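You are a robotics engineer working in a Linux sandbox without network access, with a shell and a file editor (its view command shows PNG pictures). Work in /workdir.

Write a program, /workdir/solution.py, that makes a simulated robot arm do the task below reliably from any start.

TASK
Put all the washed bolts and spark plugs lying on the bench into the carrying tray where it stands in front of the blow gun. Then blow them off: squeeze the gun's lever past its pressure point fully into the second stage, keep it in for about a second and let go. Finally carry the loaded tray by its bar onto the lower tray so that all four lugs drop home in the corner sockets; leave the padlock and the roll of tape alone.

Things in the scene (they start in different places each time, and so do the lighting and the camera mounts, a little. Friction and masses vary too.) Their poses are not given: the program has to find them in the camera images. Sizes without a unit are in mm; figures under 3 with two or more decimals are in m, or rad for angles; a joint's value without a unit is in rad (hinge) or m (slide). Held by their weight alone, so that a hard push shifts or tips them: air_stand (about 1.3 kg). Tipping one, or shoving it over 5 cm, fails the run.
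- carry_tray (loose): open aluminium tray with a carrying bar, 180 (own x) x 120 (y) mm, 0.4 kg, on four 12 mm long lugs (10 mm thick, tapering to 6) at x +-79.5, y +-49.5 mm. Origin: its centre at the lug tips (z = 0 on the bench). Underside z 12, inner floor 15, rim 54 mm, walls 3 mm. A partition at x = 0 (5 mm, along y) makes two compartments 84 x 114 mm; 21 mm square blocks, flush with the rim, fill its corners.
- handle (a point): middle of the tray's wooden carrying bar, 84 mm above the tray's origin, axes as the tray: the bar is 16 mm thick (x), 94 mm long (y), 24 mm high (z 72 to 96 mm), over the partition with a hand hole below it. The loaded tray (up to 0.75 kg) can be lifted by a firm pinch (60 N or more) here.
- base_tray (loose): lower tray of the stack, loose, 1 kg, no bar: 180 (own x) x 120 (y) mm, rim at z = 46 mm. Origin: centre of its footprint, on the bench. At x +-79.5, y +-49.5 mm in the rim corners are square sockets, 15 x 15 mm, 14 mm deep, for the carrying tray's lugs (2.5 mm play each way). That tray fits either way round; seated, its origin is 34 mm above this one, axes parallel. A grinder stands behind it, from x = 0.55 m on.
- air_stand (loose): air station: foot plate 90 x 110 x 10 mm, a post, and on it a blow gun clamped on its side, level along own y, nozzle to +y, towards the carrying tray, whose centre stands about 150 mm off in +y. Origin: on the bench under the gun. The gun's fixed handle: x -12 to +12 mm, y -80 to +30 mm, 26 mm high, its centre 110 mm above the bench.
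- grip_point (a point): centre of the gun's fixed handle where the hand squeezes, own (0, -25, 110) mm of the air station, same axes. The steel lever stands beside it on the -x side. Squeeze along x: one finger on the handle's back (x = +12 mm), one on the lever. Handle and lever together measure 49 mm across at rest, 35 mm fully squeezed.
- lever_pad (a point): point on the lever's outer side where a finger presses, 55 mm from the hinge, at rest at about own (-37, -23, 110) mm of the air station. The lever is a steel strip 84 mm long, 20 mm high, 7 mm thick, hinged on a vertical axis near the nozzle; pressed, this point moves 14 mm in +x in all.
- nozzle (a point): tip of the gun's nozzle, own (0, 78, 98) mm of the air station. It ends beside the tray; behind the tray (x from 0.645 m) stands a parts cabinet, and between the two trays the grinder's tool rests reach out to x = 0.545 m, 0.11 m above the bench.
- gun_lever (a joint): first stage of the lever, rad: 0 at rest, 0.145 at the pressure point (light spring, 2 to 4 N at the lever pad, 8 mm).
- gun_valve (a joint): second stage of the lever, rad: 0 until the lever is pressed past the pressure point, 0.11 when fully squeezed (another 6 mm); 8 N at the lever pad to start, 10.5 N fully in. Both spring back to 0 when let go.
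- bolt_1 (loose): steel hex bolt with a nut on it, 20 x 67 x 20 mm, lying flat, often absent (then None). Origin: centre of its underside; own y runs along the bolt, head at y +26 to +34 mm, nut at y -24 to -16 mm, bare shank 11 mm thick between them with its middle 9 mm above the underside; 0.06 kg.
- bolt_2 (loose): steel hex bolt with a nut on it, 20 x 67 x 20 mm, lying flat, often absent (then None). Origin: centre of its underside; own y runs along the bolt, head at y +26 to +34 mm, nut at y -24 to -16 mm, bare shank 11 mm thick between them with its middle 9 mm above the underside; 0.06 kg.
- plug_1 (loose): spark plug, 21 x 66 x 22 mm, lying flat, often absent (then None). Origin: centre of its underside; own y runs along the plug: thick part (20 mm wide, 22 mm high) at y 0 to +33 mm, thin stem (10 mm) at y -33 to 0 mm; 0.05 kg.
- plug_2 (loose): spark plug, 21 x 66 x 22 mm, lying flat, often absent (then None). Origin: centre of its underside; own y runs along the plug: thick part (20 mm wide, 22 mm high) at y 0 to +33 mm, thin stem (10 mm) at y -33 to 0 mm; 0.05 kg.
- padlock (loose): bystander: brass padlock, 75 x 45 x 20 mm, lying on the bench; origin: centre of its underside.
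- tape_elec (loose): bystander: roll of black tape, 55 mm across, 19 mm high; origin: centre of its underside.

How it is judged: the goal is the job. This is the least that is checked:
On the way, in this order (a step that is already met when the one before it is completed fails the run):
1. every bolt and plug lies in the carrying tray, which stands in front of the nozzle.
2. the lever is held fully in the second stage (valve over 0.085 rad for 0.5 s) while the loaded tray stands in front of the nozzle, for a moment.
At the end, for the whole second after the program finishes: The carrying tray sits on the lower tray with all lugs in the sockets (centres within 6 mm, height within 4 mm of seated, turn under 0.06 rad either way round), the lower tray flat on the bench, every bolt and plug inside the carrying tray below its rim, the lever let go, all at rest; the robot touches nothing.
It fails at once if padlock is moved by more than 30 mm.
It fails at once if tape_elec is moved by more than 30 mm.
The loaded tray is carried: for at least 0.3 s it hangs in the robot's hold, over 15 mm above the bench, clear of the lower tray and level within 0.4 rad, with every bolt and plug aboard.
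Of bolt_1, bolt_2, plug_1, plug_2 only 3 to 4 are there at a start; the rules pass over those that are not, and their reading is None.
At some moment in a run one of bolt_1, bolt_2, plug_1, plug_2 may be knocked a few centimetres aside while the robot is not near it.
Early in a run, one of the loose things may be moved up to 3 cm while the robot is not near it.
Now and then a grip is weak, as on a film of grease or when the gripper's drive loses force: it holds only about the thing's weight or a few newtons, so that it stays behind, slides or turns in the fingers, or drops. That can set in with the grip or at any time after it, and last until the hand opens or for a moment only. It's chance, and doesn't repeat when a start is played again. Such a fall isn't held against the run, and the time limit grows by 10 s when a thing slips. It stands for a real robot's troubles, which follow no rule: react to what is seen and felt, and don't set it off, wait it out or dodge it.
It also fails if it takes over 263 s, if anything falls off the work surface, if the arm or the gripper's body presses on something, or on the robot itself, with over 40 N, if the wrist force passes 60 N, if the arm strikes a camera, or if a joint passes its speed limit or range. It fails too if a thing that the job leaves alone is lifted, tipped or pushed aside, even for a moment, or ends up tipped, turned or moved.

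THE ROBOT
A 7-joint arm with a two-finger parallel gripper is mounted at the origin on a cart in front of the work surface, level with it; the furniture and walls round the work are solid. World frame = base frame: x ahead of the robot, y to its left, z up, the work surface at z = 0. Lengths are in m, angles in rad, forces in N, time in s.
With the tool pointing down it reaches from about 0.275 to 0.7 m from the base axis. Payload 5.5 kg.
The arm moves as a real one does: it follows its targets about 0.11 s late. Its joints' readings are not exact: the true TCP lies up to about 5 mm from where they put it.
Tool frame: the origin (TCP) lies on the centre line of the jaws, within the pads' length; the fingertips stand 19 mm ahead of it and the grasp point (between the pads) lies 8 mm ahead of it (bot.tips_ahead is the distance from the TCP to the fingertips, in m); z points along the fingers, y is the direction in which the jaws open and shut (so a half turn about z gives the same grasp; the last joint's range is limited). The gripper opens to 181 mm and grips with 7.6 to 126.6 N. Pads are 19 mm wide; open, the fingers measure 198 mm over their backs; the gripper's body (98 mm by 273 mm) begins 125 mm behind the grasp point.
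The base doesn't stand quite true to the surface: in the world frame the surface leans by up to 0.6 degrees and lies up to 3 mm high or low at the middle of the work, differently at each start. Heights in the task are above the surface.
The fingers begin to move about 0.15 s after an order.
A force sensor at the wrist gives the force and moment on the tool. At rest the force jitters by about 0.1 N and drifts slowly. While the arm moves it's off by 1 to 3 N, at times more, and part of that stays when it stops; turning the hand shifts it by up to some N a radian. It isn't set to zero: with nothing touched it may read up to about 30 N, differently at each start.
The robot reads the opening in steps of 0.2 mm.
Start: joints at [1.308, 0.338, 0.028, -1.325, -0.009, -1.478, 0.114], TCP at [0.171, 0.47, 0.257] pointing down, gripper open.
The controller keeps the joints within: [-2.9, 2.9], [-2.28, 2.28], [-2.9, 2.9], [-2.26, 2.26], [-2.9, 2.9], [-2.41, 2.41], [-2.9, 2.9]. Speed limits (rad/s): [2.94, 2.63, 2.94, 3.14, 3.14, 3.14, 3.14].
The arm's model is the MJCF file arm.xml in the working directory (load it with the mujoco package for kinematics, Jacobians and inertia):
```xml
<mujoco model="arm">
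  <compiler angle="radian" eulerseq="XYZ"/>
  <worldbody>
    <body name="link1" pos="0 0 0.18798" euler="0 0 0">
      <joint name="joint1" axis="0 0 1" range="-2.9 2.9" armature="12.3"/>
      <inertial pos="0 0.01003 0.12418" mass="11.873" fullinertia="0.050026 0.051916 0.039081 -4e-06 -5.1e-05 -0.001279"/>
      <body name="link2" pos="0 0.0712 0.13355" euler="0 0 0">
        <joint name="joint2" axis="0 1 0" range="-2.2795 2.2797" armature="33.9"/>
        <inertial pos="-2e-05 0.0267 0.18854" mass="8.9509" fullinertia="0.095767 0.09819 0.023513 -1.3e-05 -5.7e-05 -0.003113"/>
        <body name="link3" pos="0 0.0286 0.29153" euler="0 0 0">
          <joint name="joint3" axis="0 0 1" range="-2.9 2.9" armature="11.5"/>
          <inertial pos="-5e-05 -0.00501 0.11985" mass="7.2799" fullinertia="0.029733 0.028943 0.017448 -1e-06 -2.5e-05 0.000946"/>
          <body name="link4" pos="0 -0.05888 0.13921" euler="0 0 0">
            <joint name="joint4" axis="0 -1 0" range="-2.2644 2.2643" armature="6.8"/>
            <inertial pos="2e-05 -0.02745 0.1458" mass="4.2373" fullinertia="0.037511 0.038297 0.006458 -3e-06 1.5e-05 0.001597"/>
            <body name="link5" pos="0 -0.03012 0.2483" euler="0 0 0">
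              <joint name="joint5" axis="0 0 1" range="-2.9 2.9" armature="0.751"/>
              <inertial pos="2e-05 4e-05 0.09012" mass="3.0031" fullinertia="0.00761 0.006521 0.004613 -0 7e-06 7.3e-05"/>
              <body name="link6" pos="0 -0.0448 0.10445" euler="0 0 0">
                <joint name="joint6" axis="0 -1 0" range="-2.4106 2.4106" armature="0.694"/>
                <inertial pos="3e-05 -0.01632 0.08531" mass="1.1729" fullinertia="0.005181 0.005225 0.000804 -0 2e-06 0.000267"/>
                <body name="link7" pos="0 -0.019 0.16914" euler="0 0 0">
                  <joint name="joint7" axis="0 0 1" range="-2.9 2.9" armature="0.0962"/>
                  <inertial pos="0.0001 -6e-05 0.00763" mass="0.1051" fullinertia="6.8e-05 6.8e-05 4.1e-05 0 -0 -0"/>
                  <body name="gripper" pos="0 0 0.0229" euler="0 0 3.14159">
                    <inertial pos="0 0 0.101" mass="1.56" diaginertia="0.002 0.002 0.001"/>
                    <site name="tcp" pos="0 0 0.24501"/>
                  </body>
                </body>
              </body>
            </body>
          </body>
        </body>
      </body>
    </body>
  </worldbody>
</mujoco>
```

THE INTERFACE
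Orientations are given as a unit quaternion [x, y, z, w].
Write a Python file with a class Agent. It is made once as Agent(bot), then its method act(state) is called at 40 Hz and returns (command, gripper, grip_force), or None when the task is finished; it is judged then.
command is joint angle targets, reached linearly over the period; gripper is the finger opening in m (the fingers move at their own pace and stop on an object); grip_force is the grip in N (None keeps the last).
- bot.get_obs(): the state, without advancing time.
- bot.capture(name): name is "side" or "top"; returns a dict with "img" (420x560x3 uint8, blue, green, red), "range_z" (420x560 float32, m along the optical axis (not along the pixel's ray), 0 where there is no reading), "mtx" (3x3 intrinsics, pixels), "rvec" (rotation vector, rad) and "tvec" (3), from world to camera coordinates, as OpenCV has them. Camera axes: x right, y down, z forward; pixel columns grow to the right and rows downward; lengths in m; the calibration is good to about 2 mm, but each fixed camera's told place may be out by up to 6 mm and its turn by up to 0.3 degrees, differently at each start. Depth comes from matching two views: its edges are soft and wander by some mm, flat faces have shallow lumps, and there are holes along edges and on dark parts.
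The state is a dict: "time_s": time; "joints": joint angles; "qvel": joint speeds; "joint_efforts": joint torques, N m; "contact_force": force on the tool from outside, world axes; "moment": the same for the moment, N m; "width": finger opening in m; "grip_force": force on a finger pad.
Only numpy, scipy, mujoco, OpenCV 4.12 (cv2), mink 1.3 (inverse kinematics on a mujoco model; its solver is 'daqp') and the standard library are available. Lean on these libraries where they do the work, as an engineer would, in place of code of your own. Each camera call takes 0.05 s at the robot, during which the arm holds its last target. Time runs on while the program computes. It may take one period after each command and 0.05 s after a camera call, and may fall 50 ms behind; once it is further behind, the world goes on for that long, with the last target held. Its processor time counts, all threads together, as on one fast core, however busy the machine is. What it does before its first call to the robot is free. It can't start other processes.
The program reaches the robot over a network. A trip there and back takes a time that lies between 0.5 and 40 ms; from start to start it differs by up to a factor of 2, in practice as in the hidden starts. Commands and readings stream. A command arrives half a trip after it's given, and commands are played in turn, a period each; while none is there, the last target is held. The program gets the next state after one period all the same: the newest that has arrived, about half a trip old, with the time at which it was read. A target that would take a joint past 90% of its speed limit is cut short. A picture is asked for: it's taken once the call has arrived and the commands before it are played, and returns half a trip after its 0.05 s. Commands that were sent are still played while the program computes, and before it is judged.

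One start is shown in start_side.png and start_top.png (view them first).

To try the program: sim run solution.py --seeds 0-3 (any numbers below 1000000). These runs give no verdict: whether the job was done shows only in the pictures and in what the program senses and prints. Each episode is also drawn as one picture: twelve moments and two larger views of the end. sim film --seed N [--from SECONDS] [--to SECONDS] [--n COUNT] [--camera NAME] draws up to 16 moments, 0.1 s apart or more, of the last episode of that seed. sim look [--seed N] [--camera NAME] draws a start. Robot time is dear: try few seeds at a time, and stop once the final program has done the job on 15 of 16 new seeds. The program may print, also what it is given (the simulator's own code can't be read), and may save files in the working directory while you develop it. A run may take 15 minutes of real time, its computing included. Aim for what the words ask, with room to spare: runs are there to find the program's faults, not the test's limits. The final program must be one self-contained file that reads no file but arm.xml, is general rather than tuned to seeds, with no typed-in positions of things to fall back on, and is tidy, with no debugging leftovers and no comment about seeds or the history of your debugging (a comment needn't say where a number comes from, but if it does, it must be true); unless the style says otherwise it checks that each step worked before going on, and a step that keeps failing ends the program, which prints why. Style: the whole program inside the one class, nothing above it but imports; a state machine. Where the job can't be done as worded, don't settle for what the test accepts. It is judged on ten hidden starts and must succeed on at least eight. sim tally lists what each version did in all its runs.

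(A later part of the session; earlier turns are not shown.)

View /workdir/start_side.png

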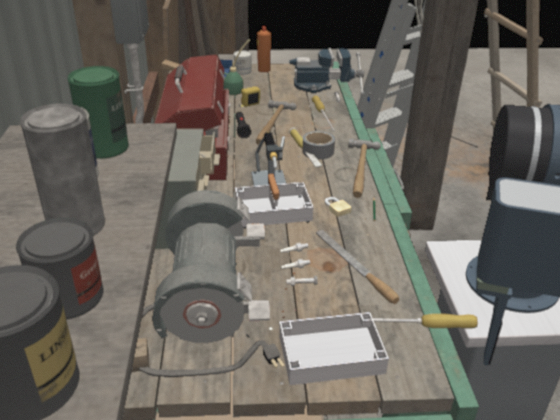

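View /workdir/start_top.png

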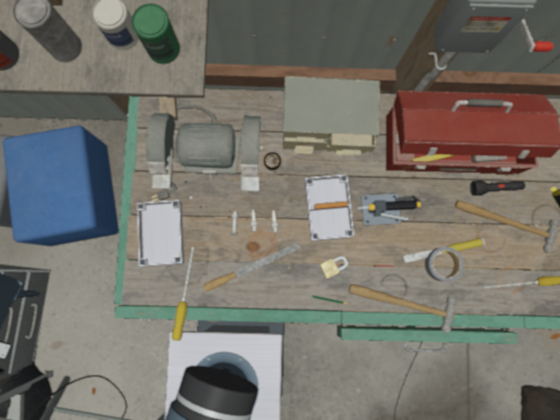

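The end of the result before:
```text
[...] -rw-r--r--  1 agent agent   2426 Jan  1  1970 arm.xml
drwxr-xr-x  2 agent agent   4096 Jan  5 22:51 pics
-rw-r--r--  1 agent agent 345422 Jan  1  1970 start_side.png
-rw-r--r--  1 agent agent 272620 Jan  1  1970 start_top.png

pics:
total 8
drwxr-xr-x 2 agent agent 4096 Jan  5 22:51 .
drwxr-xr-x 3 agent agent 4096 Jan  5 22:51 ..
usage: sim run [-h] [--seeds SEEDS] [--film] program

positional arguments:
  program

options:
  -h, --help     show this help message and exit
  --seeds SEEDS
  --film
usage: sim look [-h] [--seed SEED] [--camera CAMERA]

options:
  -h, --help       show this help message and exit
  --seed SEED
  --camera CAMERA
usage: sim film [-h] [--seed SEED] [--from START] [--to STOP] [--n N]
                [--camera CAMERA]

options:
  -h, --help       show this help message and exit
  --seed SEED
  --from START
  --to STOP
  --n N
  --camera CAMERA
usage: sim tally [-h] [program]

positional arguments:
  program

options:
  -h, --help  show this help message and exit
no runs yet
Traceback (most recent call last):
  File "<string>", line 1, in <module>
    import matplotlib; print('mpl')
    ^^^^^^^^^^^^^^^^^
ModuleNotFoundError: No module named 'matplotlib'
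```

```bash
cd /workdir; mkdir -p dev data; cat > dev/grab.py <<'E'
import numpy as np, pickle, os, time
class Agent:
    def __init__(s, bot):
        s.bot=bot
    def act(s, st):
        d={'state':st,'tips':s.bot.tips_ahead}
        for n in ('top','side'):
            d[n]=[s.bot.capture(n) for _ in range(6)]
        tag='%08x'%(hash(tuple(np.ravel(d['top'][0]['tvec'])))&0xffffffff)
        pickle.dump(d,open('/workdir/data/g_%s.pkl'%tag,'wb'))
        print(tag, st, s.bot.get_obs()['time_s'])
        return None
E
time sim run dev/grab.py --seeds 0-11; ls data pics
```

```text
seed 0: ran (2.1 s)
  peaks (forces smoothed over 0.04 s; joint_speed as a share of its limit): {'wrist_N': 0.03, 'joint_speed': 0.0}
  printed:
    20d270e2 {'time_s': 0.0, 'joints': array([ 1.3077972 ,  0.33867769,  0.02809033, -1.32553602, -0.00920294,
           -1.47850264,  0.1141056 ]), 'qvel': array([-1.11598092e-03, -4.89900318e-04, -1.09022127e-03,  2.24483734e-04,
            7.56663927e-04,  1.04105558e-03,  3.97522640e-05]), 'joint_efforts': array([-7.82377062e-02, -7.19402663e+01, -3.41867654e+00,  3.44403652e+01,
           -2.41166668e+00, -7.38911112e-02,  5.94640188e-02]), 'contact_force': array([  4.20990796,   8.20720285, -13.75444873]), 'moment': array([ 0.20444635, -0.25289929, -0.09006456]), 'grip_force': 0.0, 'width': 0.18088} 0.7917
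seed 1: ran (2.04 s)
  peaks (forces smoothed over 0.04 s; joint_speed as a share of its limit): {'wrist_N': 0.09, 'joint_speed': 0.0}
  printed:
    aa084c6a {'time_s': 0.0, 'joints': array([ 1.30780586,  0.33867284,  0.02808766, -1.32554078, -0.00920021,
           -1.47849592,  0.11409823]), 'qvel': array([-0.00094109, -0.00011877,  0.00149808,  0.00010972,  0.00125818,
            0.0018628 ,  0.00071717]), 'joint_efforts': array([-5.47784010e-01, -7.09662376e+01, -3.48078033e+00,  2.57630388e+01,
           -1.73966446e+00, -1.07611201e-02,  5.84070462e-02]), 'contact_force': array([ 1.25416993, -7.74163085, -3.54454373]), 'moment': array([-0.08469222,  0.02133387, -0.09140171]), 'grip_force': 0.0, 'width': 0.18088} 0.7417
seed 2: ran (2.02 s)
  peaks (forces smoothed over 0.04 s; joint_speed as a share of its limit): {'wrist_N': 0.04, 'joint_speed': 0.0}
  printed:
    58554c46 {'time_s': 0.0, 'joints': array([ 1.30780439,  0.3386839 ,  0.0280871 , -1.32553598, -0.00920663,
           -1.47848943,  0.11410104]), 'qvel': array([ 0.00062999,  0.00037024,  0.00077214, -0.00085922,  0.00052003,
            0.00037423,  0.00024174]), 'joint_efforts': array([ 3.55261423e-02, -5.57003472e+01, -3.46305067e+00,  2.56072330e+01,
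           -1.73461880e+00, -8.35886406e-02, -1.03988750e-02]), 'contact_force': array([ -0.313729  ,  -3.01790174, -11.78173133]), 'moment': array([ 0.1024502 ,  0.16445273, -0.04603495]), 'grip_force': 0.0, 'width': 0.18088} 0.725
seed 3: ran (2.09 s)
  peaks (forces smoothed over 0.04 s; joint_speed as a share of its limit): {'wrist_N': 0.04, 'joint_speed': 0.0}
  printed:
    162d33b9 {'time_s': 0.0, 'joints': array([ 1.307796  ,  0.33868195,  0.02807713, -1.32553678, -0.00920045,
           -1.47849489,  0.11410218]), 'qvel': array([ 0.00012555,  0.00053699, -0.00022472, -0.00064524,  0.00011538,
           -0.0006333 , -0.00010037]), 'joint_efforts': array([ 5.66476224e-01, -5.55363654e+01, -3.16919863e+00,  2.55620215e+01,
           -1.68834321e+00, -3.51436361e-02,  7.18925845e-02]), 'contact_force': array([ 3.84875224, -0.06239866,  0.2677734 ]), 'moment': array([-0.00106571, -0.05352025, -0.0313327 ]), 'grip_force': 0.0, 'width': 0.18088} 0.7833
seed 4: ran (2.12 s)
  peaks (forces smoothed over 0.04 s; joint_speed as a share of its limit): {'wrist_N': 0.05, 'joint_speed': 0.0}
  printed:
    e218b772 {'time_s': 0.0, 'joints': array([ 1.30780542,  0.33867261,  0.02808707, -1.32553524, -0.00920004,
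           -1.4784982 ,  0.11409414]), 'qvel': array([-0.00026466, -0.00051378, -0.00058581,  0.00036456,  0.00043024,
           -0.00052423, -0.00011829]), 'joint_efforts': array([-3.97813508e-01, -7.10257120e+01, -3.49178858e+00,  3.45424892e+01,
           -1.79655226e+00,  5.70831468e-02, -2.59896591e-02]), 'contact_force': array([-9.52546296, -0.75400518, -2.90584538]), 'moment': array([ 0.01846315,  0.29215811, -0.10157647]), 'grip_force': 0.0, 'width': 0.18088} 0.8083
seed 5: ran (2.1 s)
  peaks (forces smoothed over 0.04 s; joint_speed as a share of its limit): {'wrist_N': 0.05, 'joint_speed': 0.0}
  printed:
    9d9b33c9 {'time_s': 0.0, 'joints': array([ 1.30780242,  0.33868075,  0.02808701, -1.32554179, -0.00920042,
           -1.47849861,  0.11409305]), 'qvel': array([-4.60210732e-04, -9.77472435e-04,  2.63126844e-04, -8.31681445e-05,
            4.64102805e-04, -1.22985821e-03, -6.56986532e-04]), 'joint_efforts': array([-2.15697725e-02, -5.58489048e+01, -3.46440284e+00,  2.55098679e+01,
           -2.44130781e+00, -1.01403801e-01,  8.57531867e-02]), 'contact_force': array([ 1.92623066, -9.67083253, -1.87353203]), 'moment': array([-0.57280961, -0.18975397,  0.40404678]), 'grip_force': 0.0, 'width': 0.18088} 0.7917
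seed 6: ran (2.02 s)
  peaks (forces smoothed over 0.04 s; joint_speed as a share of its limit): {'wrist_N': 0.04, 'joint_speed': 0.0}
  printed:
    b5bbb731 {'time_s': 0.0, 'joints': array([ 1.30780109,  0.33867404,  0.0280882 , -1.32553903, -0.00920533,
           -1.47849253,  0.11409926]), 'qvel': array([ 9.26878038e-06, -4.87868907e-04, -4.38218252e-04, -1.66045941e-04,
            2.40663787e-04,  4.49732499e-04,  6.41384812e-05]), 'joint_efforts': array([-4.08627150e-01, -5.50859435e+01, -3.51846463e+00,  2.56778855e+01,
           -1.84710461e+00, -1.18399969e-02,  1.33649532e-02]), 'contact_force': array([-4.33194564, 10.88499718,  1.22126845]), 'moment': array([0.28466895, 0.10493592, 0.07505427]), 'grip_force': 0.0, 'width': 0.18088} 0.725
seed 7: ran (2.08 s)
  peaks (forces smoothed over 0.04 s; joint_speed as a share of its limit): {'wrist_N': 0.04, 'joint_speed': 0.0}
  printed:
    981037fc {'time_s': 0.0, 'joints': array([ 1.30779504,  0.33868414,  0.02808317, -1.32554292, -0.0092024 ,
           -1.47849728,  0.11409907]), 'qvel': array([ 2.66620705e-05,  5.68942917e-05,  8.72490894e-04, -8.32624186e-04,
            4.20478693e-04,  4.85847280e-04, -2.49801302e-04]), 'joint_efforts': array([ 3.42653976e-01, -7.23574286e+01, -3.45210168e+00,  2.56635862e+01,
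           -2.39822817e+00, -1.62864128e-01,  6.42233941e-02]), 'contact_force': array([ 2.28039572, -7.65158207,  0.86103975]), 'moment': array([-0.17037525, -0.04551834,  0.01632632]), 'grip_force': 0.0, 'width': 0.18088} 0.775
seed 8: ran (2.07 s)
  peaks (forces smoothed over 0.04 s; joint_speed as a share of its limit): {'wrist_N': 0.03, 'joint_speed': 0.0}
  printed:
    bf6bf5f0 {'time_s': 0.0, 'joints': array([ 1.30780319,  0.33867533,  0.0280785 , -1.32553543, -0.00919826,
           -1.47849211,  0.11410274]), 'qvel': array([ 5.09635414e-05, -6.15045645e-06, -1.24210024e-04,  1.49765881e-04,
            4.03907769e-04, -7.35763285e-04, -1.12560715e-03]), 'joint_efforts': array([-1.45457374e-01, -5.50885632e+01, -3.43635582e+00,  3.44483684e+01,
           -2.39556526e+00, -2.99618450e-02,  3.43236651e-03]), 'contact_force': array([-0.14126662,  0.46494338,  6.88384881]), 'moment': array([-0.06920172,  0.10399145, -0.01334165]), 'grip_force': 0.0, 'width': 0.18088} 0.7583
seed 9: ran (2.1 s)
  peaks (forces smoothed over 0.04 s; joint_speed as a share of its limit): {'wrist_N': 0.04, 'joint_speed': 0.0}
  printed:
    eb2de66d {'time_s': 0.0, 'joints': array([ 1.30780955,  0.33866984,  0.02809142, -1.32553148, -0.00920563,
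           -1.47849597,  0.11410064]), 'qvel': array([-3.23966273e-04, -7.00176138e-05,  1.55874533e-04, -9.40038664e-04,
           -1.83855171e-04,  8.61953056e-04,  8.24763502e-05]), 'joint_efforts': array([-5.01926251e-01, -5.48193013e+01, -3.37432600e+00,  3.45653484e+01,
           -2.47455491e+00, -5.98543282e-02, -3.29595201e-02]), 'contact_force': array([-4.27816934, -2.86591772, -6.15049838]), 'moment': array([ 0.07723828, -0.12880271,  0.00960962]), 'grip_force': 0.0, 'width': 0.18088} 0.7917
seed 10: ran (2.02 s)
  peaks (forces smoothed over 0.04 s; joint_speed as a share of its limit): {'wrist_N': 0.06, 'joint_speed': 0.0}
  printed:
    688d5849 {'time_s': 0.0, 'joints': array([ 1.30780489,  0.33868256,  0.0280888 , -1.32553469, -0.00919857,
           -1.47849896,  0.11409689]), 'qvel': array([ 6.66394825e-04, -3.54693438e-04,  3.13115940e-04,  1.39879987e-04,
            7.26501090e-05, -7.12441300e-04, -4.83349925e-04]), 'joint_efforts': array([-3.89730627e-01, -7.15227336e+01, -3.57032839e+00,  2.55874324e+01,
           -1.74680641e+00, -2.97211370e-02, -3.30221681e-02]), 'contact_force': array([ 2.70104172, 14.17052968,  8.25821721]), 'moment': array([-0.54070224, -0.09375833,  0.3346471 ]), 'grip_force': 0.0, 'width': 0.18088} 0.725
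seed 11: ran (2.02 s)
  peaks (forces smoothed over 0.04 s; joint_speed as a share of its limit): {'wrist_N': 0.06, 'joint_speed': 0.0}
  printed:
    133b17a4 {'time_s': 0.0, 'joints': array([ 1.30780291,  0.33867189,  0.02807442, -1.32554707, -0.00920178,
           -1.4784929 ,  0.11409954]), 'qvel': array([-9.67786888e-04, -9.05125829e-04, -2.14270939e-04, -1.23356410e-04,
           -2.99870674e-05, -1.14412544e-03, -1.03799538e-03]), 'joint_efforts': array([ 2.67321737e-01, -7.10538566e+01, -3.32711773e+00,  2.57236895e+01,
           -2.43848484e+00, -1.09000781e-01,  3.09985985e-02]), 'contact_force': array([-6.38635489,  4.05177774, -4.84516753]), 'moment': array([-0.06724804, -0.02913177,  0.06678312]), 'grip_force': 0.0, 'width': 0.18088} 0.725
12 run
data:
g_133b17a4.pkl
g_162d33b9.pkl
g_20d270e2.pkl
g_58554c46.pkl
g_688d5849.pkl
g_981037fc.pkl
g_9d9b33c9.pkl
g_aa084c6a.pkl
g_b5bbb731.pkl
g_bf6bf5f0.pkl
g_e218b772.pkl
g_eb2de66d.pkl

pics:

real	0m30.491s
user	0m0.022s
sys	0m0.008s
```

```bash
cd /workdir; i=0; for t in 20d270e2 aa084c6a 58554c46 162d33b9 e218b772 9d9b33c9 b5bbb731 981037fc bf6bf5f0 eb2de66d 688d5849 133b17a4; do mv data/g_$t.pkl data/s$i.pkl; i=$((i+1)); done
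cat > dev/u.py <<'E'
import numpy as np, cv2, pickle
np.set_printoptions(precision=4,suppress=True,linewidth=160)
def load(i): return pickle.load(open(f'/workdir/data/s{i}.pkl','rb'))
def avg(cs):
    c=dict(cs[0]); z=np.array([x['range_z'] for x in cs]); n=(z>0).sum(0)
    c['range_z']=z.sum(0)/np.maximum(n,1); c['img']=np.mean([x['img'] for x in cs],0).astype(np.uint8); return c
def cloud(c):
    K=c['mtx'];R=cv2.Rodrigues(np.array(c['rvec']))[0];t=np.ravel(c['tvec'])
    v,u=np.mgrid[:420,:560];z=c['range_z']
    P=np.stack([(u-K[0,2])/K[0,0]*z,(v-K[1,2])/K[1,1]*z,z],-1)
    W=(P-t)@R; W[z==0]=np.nan; return W
def proj(c,P):
    K=c['mtx'];R=cv2.Rodrigues(np.array(c['rvec']))[0];t=np.ravel(c['tvec'])
    Q=np.asarray(P)@R.T+t; return Q[...,:2]/Q[...,2:]*[K[0,0],K[1,1]]+K[:2,2]
def hc(h,lo,hi):
    im=cv2.applyColorMap((np.clip((np.nan_to_num(h)-lo)/(hi-lo),0,1)*255).astype(np.uint8),cv2.COLORMAP_TURBO); im[np.isnan(h)]=0; return im
E
cat > dev/a.py <<'E'
from u import *
d=load(0)
for n in('top','side'):
    c=d[n][0];R=cv2.Rodrigues(np.array(c['rvec']))[0];print(c['mtx'],R,-R.T@np.ravel(c['tvec']),d['tips'])
    z=np.array([x['range_z'] for x in d[n]]); ok=(z>0).all(0); print('temporal sd',np.median(z.std(0)[200:300,200:400][ok[200:300,200:400]]), np.array([x['img'] for x in d[n]]).std(0).mean())
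for n,(x0,x1,y0,y1) in (('top',(120,440,140,300)),('side',(200,420,130,400))):
    rows=[]
    c=avg(d[n]); k=5 if n=='top' else 3
    up=lambda a,i=cv2.INTER_NEAREST:cv2.resize(a[y0:y1,x0:x1],None,fx=k,fy=k,interpolation=i)
    L=[up(c['img'],cv2.INTER_CUBIC),up(hc(cloud(d[n][0])[...,2],-.01,.06)),up(hc(cloud(c)[...,2],-.01,.06))]
    cv2.imwrite(f'/workdir/pics/a_{n}.png',np.vstack(L) if n=='top' else np.hstack(L))
E
cd dev; python a.py
```

View /workdir/pics/a_top.png

View /workdir/pics/a_side.png

```text
[[480.8637   0.     280.2   ]
 [  0.     480.8637 204.4772]
 [  0.       0.       1.    ]] [[ 0.0026 -1.      0.0007]
 [-0.9902 -0.0027 -0.1396]
 [ 0.1396 -0.0003 -0.9902]] [ 0.3238 -0.1192  1.3961] 0.019
temporal sd 0.0029849643 0.45300680854065084
[[591.8514   0.     279.2004]
 [  0.     591.8514 209.0501]
 [  0.       0.       1.    ]] [[-0.9975  0.0698 -0.0099]
 [ 0.0473  0.5582 -0.8283]
 [-0.0523 -0.8268 -0.5601]] [0.5574 0.9504 0.8388] 0.019
temporal sd 0.003538248 1.2089063986386401
```

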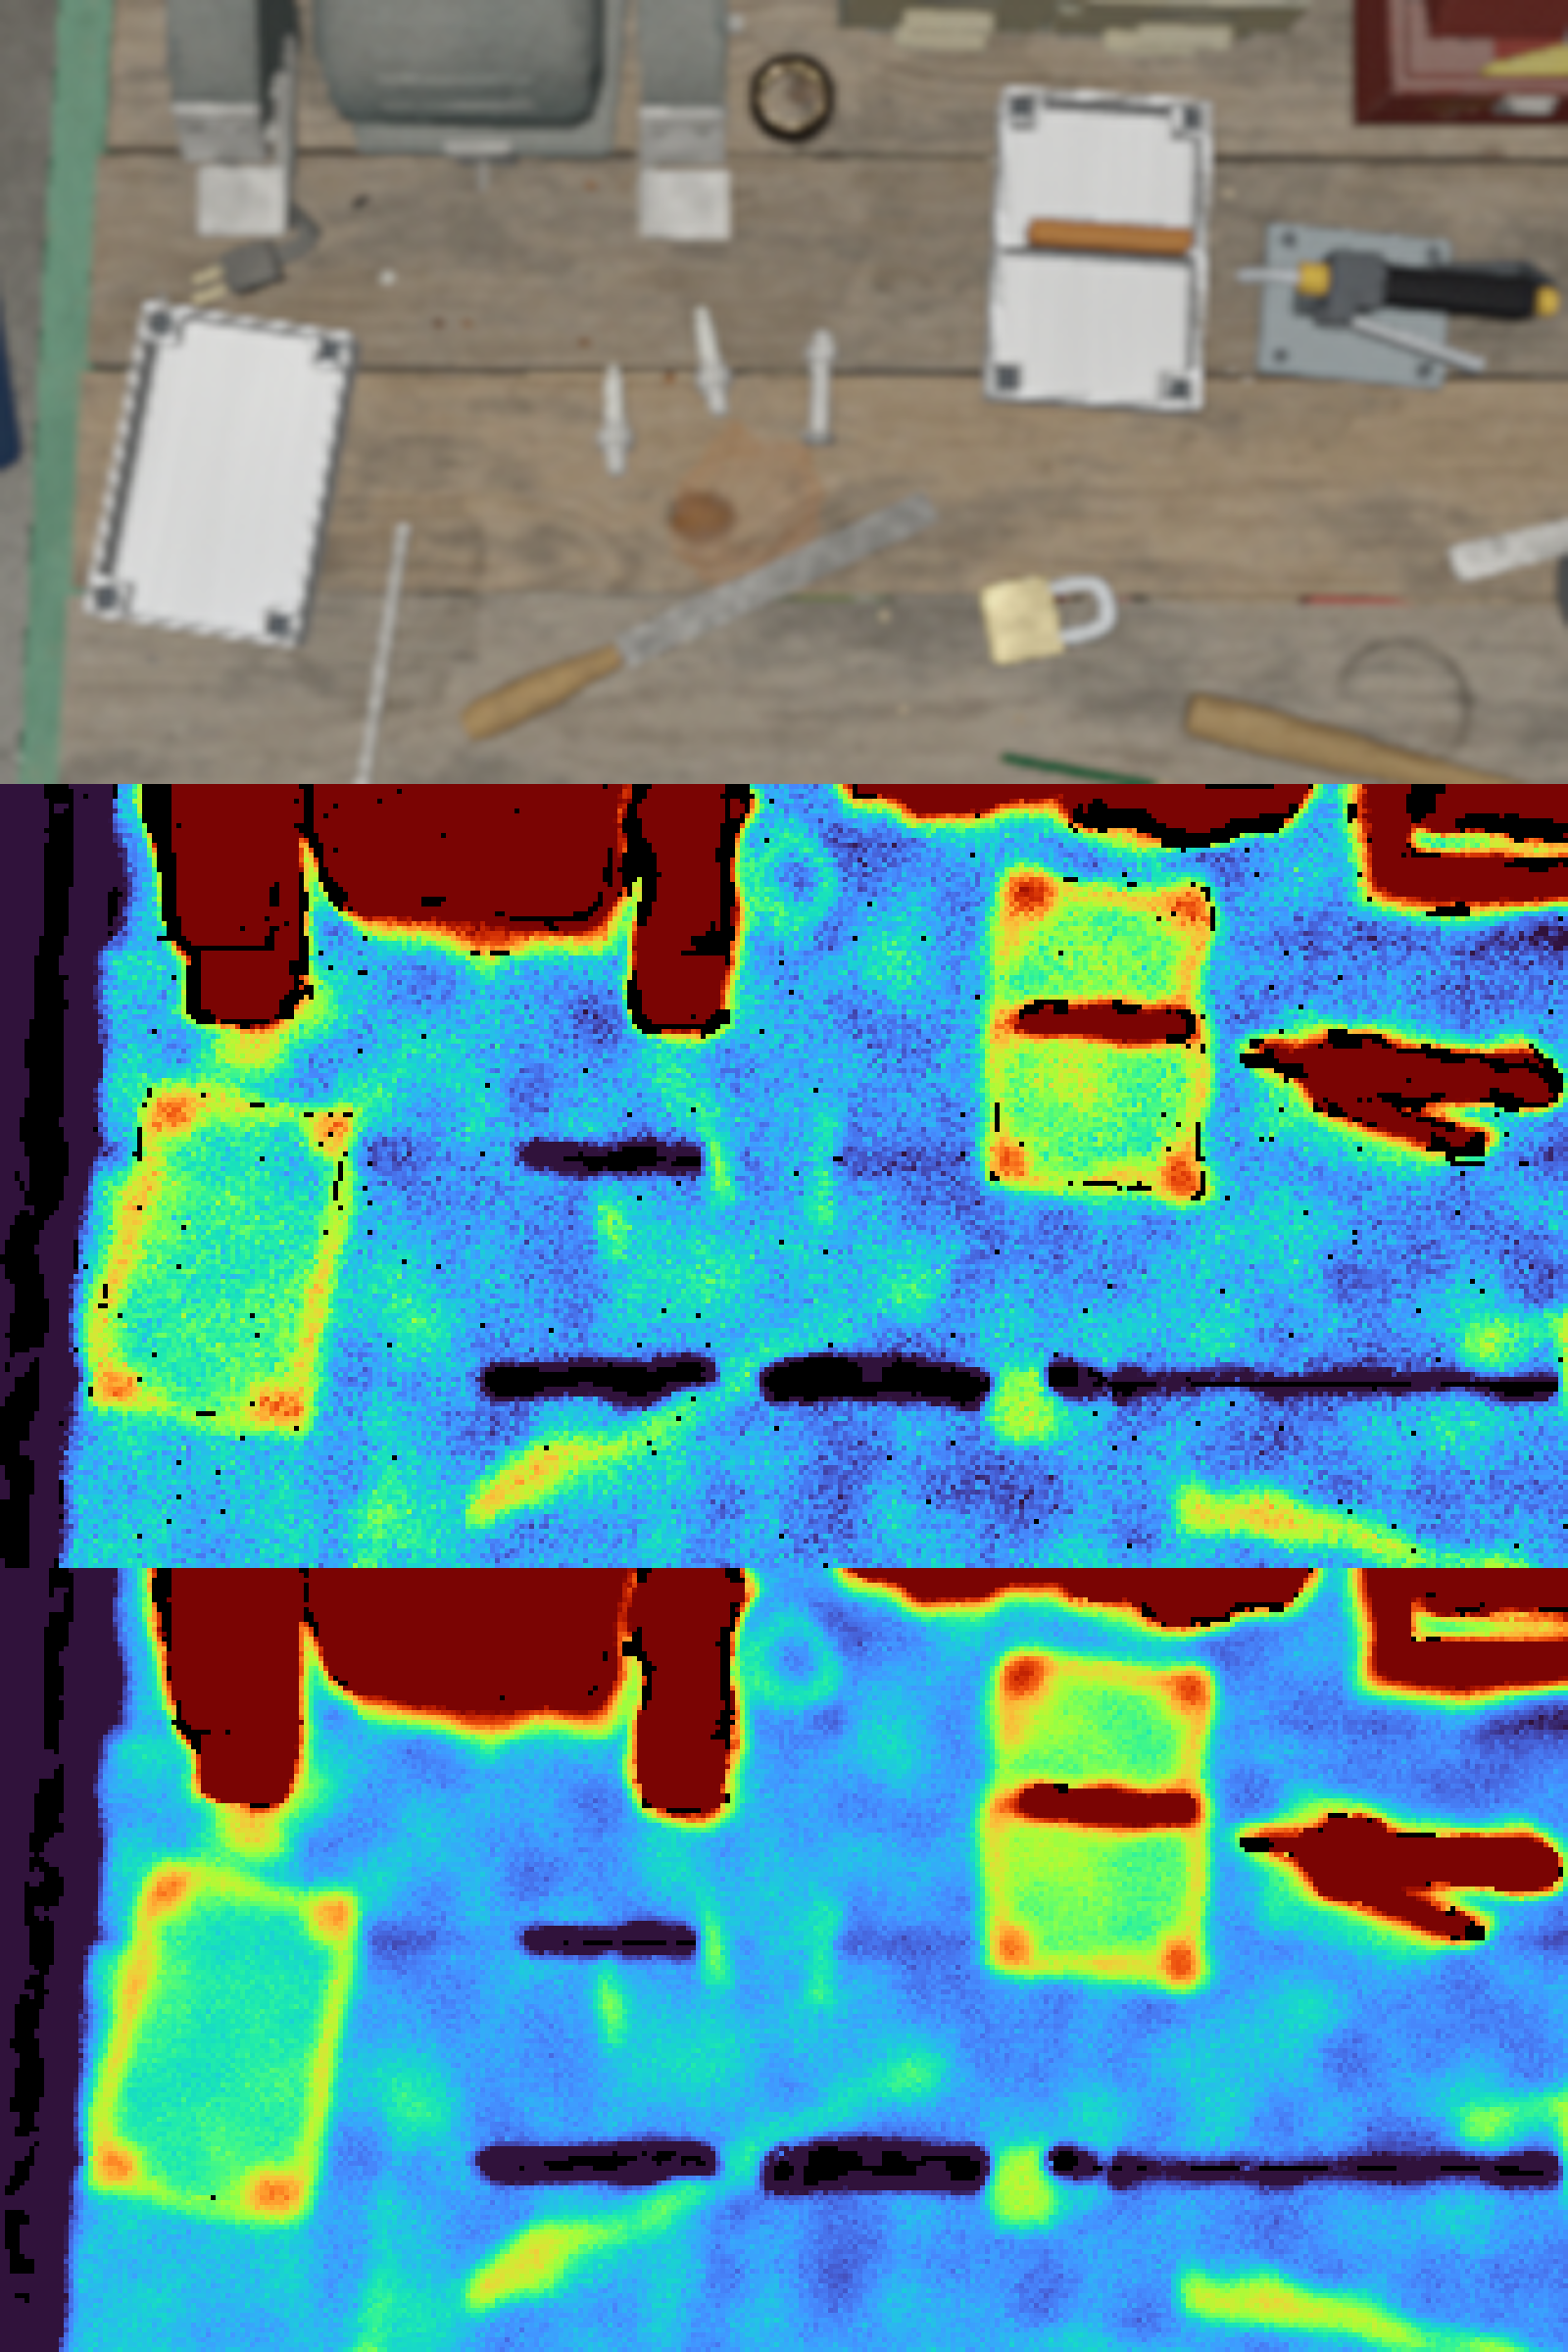

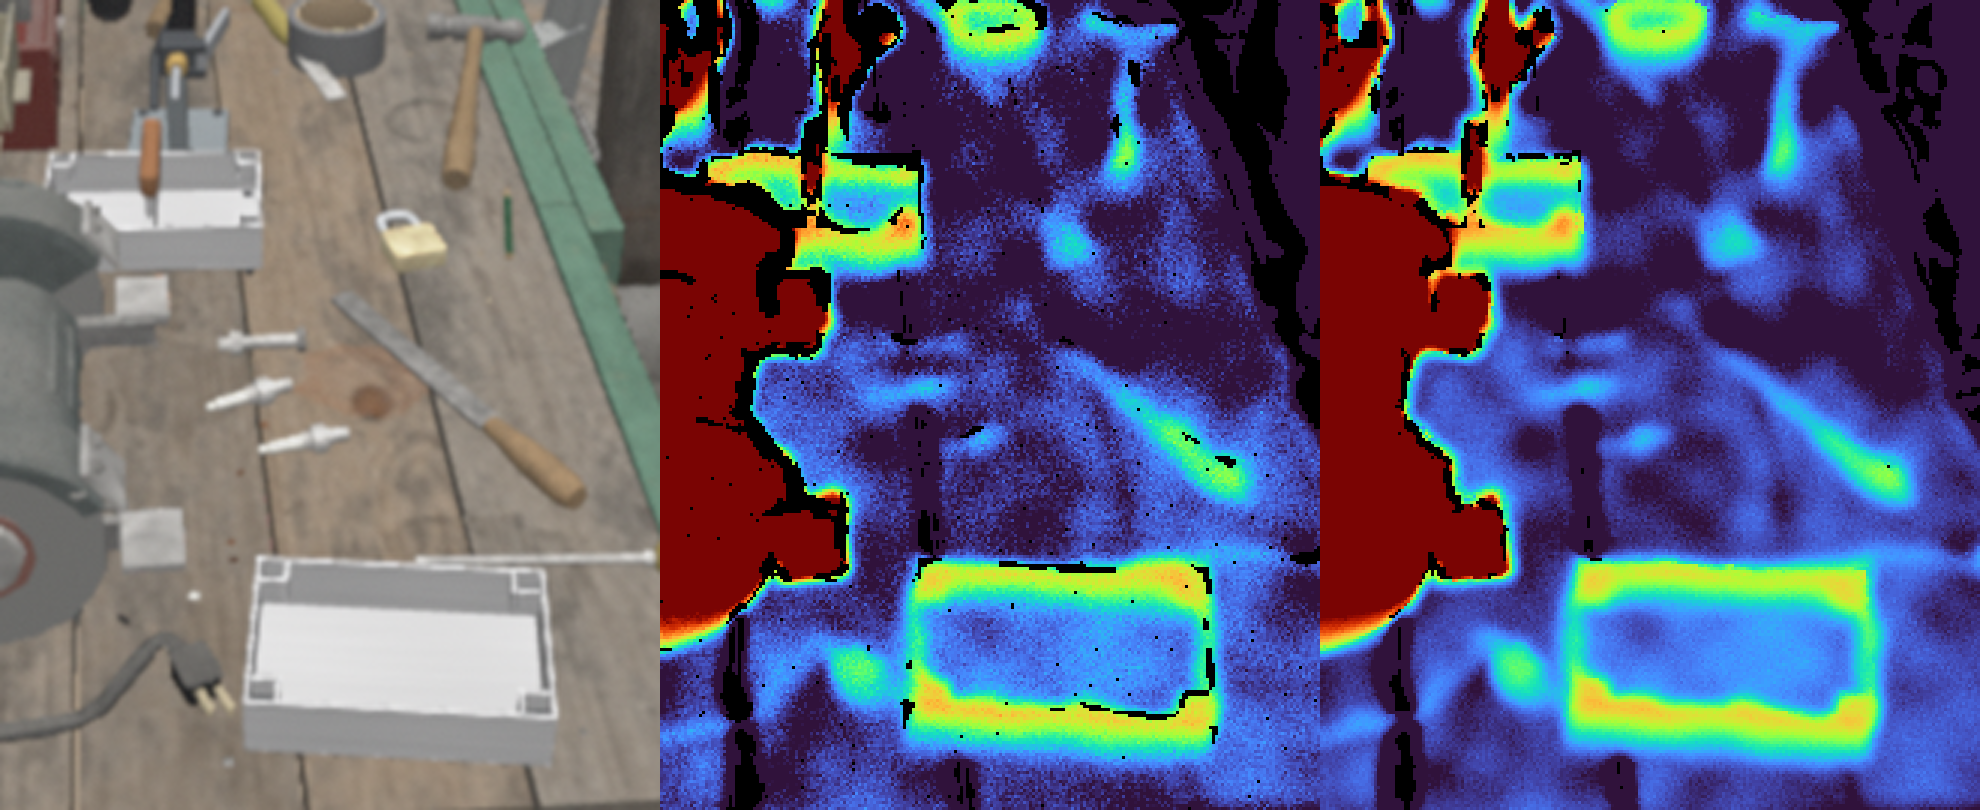

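```bash
cd /workdir/dev; cat >> u.py <<'E'
def ortho(c,z,x0=.25,x1=.72,y0=-.58,y1=.36,res=.001,src=None):
    X,Y=np.meshgrid(np.arange(x1,x0,-res),np.arange(y1,y0,-res),indexing='ij')
    uv=proj(c,np.stack([X,Y,X*0+z],-1)).astype(np.float32)
    return cv2.remap(c['img'] if src is None else src,uv[...,0],uv[...,1],cv2.INTER_CUBIC)
E
cat > b.py <<'E'
from u import *
L=[ortho(avg(load(i)['top']),.01,res=.0014) for i in range(12)]
cv2.imwrite('../pics/b.png',np.vstack([np.hstack(L[i:i+3]) for i in range(0,12,3)]))
L=[cv2.resize(avg(load(i)['side'])['img'][110:420,180:440],None,fx=1.9,fy=1.9) for i in range(12)]
cv2.imwrite('../pics/b2.png',np.vstack([np.hstack(L[i:i+4]) for i in range(0,12,4)]))
for i in range(12):
  d=load(i)
  for n in('top','side'):
    c=avg(d[n]);R=cv2.Rodrigues(np.array(c['rvec']))[0];W=cloud(c).reshape(-1,3)
    W=W[(W[:,0]>.26)&(W[:,0]<.7)&(W[:,1]>-.6)&(W[:,1]<.3)&(abs(W[:,2])<.03)]
    A=np.c_[W[:,0]-.45,W[:,1]+.1,W[:,0]*0+1];m=np.ones(len(W),bool)
    for t in(.012,.008,.006,.005,.005):
        p=np.linalg.lstsq(A[m],W[m,2],rcond=None)[0];m=abs(A@p-W[:,2])<t
    print(i,n,-R.T@np.ravel(c['tvec']),c['mtx'][[0,0,1],[0,2,2]],p)
E
python b.py
```

View /workdir/pics/b.png

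View /workdir/pics/b2.png

```text
0 top [ 0.3238 -0.1192  1.3961] [480.8637 280.2    204.4772] [-0.0001  0.0067  0.0062]
0 side [0.5574 0.9504 0.8388] [591.8514 279.2004 209.0501] [-0.007   0.0087 -0.0071]
1 top [ 0.3348 -0.1214  1.3901] [480.8637 280.2    204.4772] [-0.0074  0.005   0.0034]
1 side [0.5819 0.9605 0.8519] [591.8514 279.2004 209.0501] [-0.0093 -0.0027  0.0024]
2 top [ 0.3071 -0.1395  1.4167] [480.8637 280.2    204.4772] [0.0053 0.0114 0.0052]
2 side [0.5784 0.9491 0.8555] [591.8514 279.2004 209.0501] [ 0.0064  0.0097 -0.006 ]
3 top [ 0.3108 -0.1342  1.4085] [480.8637 280.2    204.4772] [ 0.0021 -0.0014  0.0038]
3 side [0.5485 0.9501 0.8464] [591.8514 279.2004 209.0501] [ 0.0105 -0.0025 -0.0004]
4 top [ 0.3333 -0.1205  1.3893] [480.8637 280.2    204.4772] [-0.0098  0.001  -0.009 ]
4 side [0.5698 0.9628 0.8551] [591.8514 279.2004 209.0501] [-0.0058 -0.0014 -0.0083]
5 top [ 0.2988 -0.1356  1.4159] [480.8637 280.2    204.4772] [0.0031 0.0104 0.0018]
5 side [0.587  0.9434 0.8466] [591.8514 279.2004 209.0501] [-0.0008  0.0088 -0.0015]
6 top [ 0.3165 -0.1438  1.4177] [480.8637 280.2    204.4772] [-0.002   0.0004 -0.0001]
6 side [0.566  0.9477 0.8593] [591.8514 279.2004 209.0501] [-0.0048 -0.0001  0.002 ]
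7 top [ 0.3175 -0.1232  1.3851] [480.8637 280.2    204.4772] [ 0.0064  0.0089 -0.0021]
7 side [0.5548 0.929  0.834 ] [591.8514 279.2004 209.0501] [ 0.0022  0.0074 -0.0035]
8 top [ 0.3037 -0.1155  1.4083] [480.8637 280.2    204.4772] [-0.0029 -0.0004  0.0057]
8 side [0.5879 0.9648 0.8448] [591.8514 279.2004 209.0501] [-0.0003 -0.0036  0.0002]
9 top [ 0.3049 -0.1233  1.4155] [480.8637 280.2    204.4772] [-0.0027 -0.0021  0.0045]
9 side [0.5806 0.9387 0.8329] [591.8514 279.2004 209.0501] [-0.0054 -0.0037 -0.004 ]
10 top [ 0.3222 -0.1329  1.4219] [480.8637 280.2    204.4772] [-0.0067  0.0093 -0.0014]
10 side [0.5775 0.9721 0.8352] [591.8514 279.2004 209.0501] [-0.0074  0.0067 -0.0045]
11 top [ 0.2954 -0.1207  1.3832] [480.8637 280.2    204.4772] [ 0.0026 -0.0017  0.0003]
11 side [0.5593 0.9551 0.8291] [591.8514 279.2004 209.0501] [ 0.0024 -0.0058 -0.0039]
```

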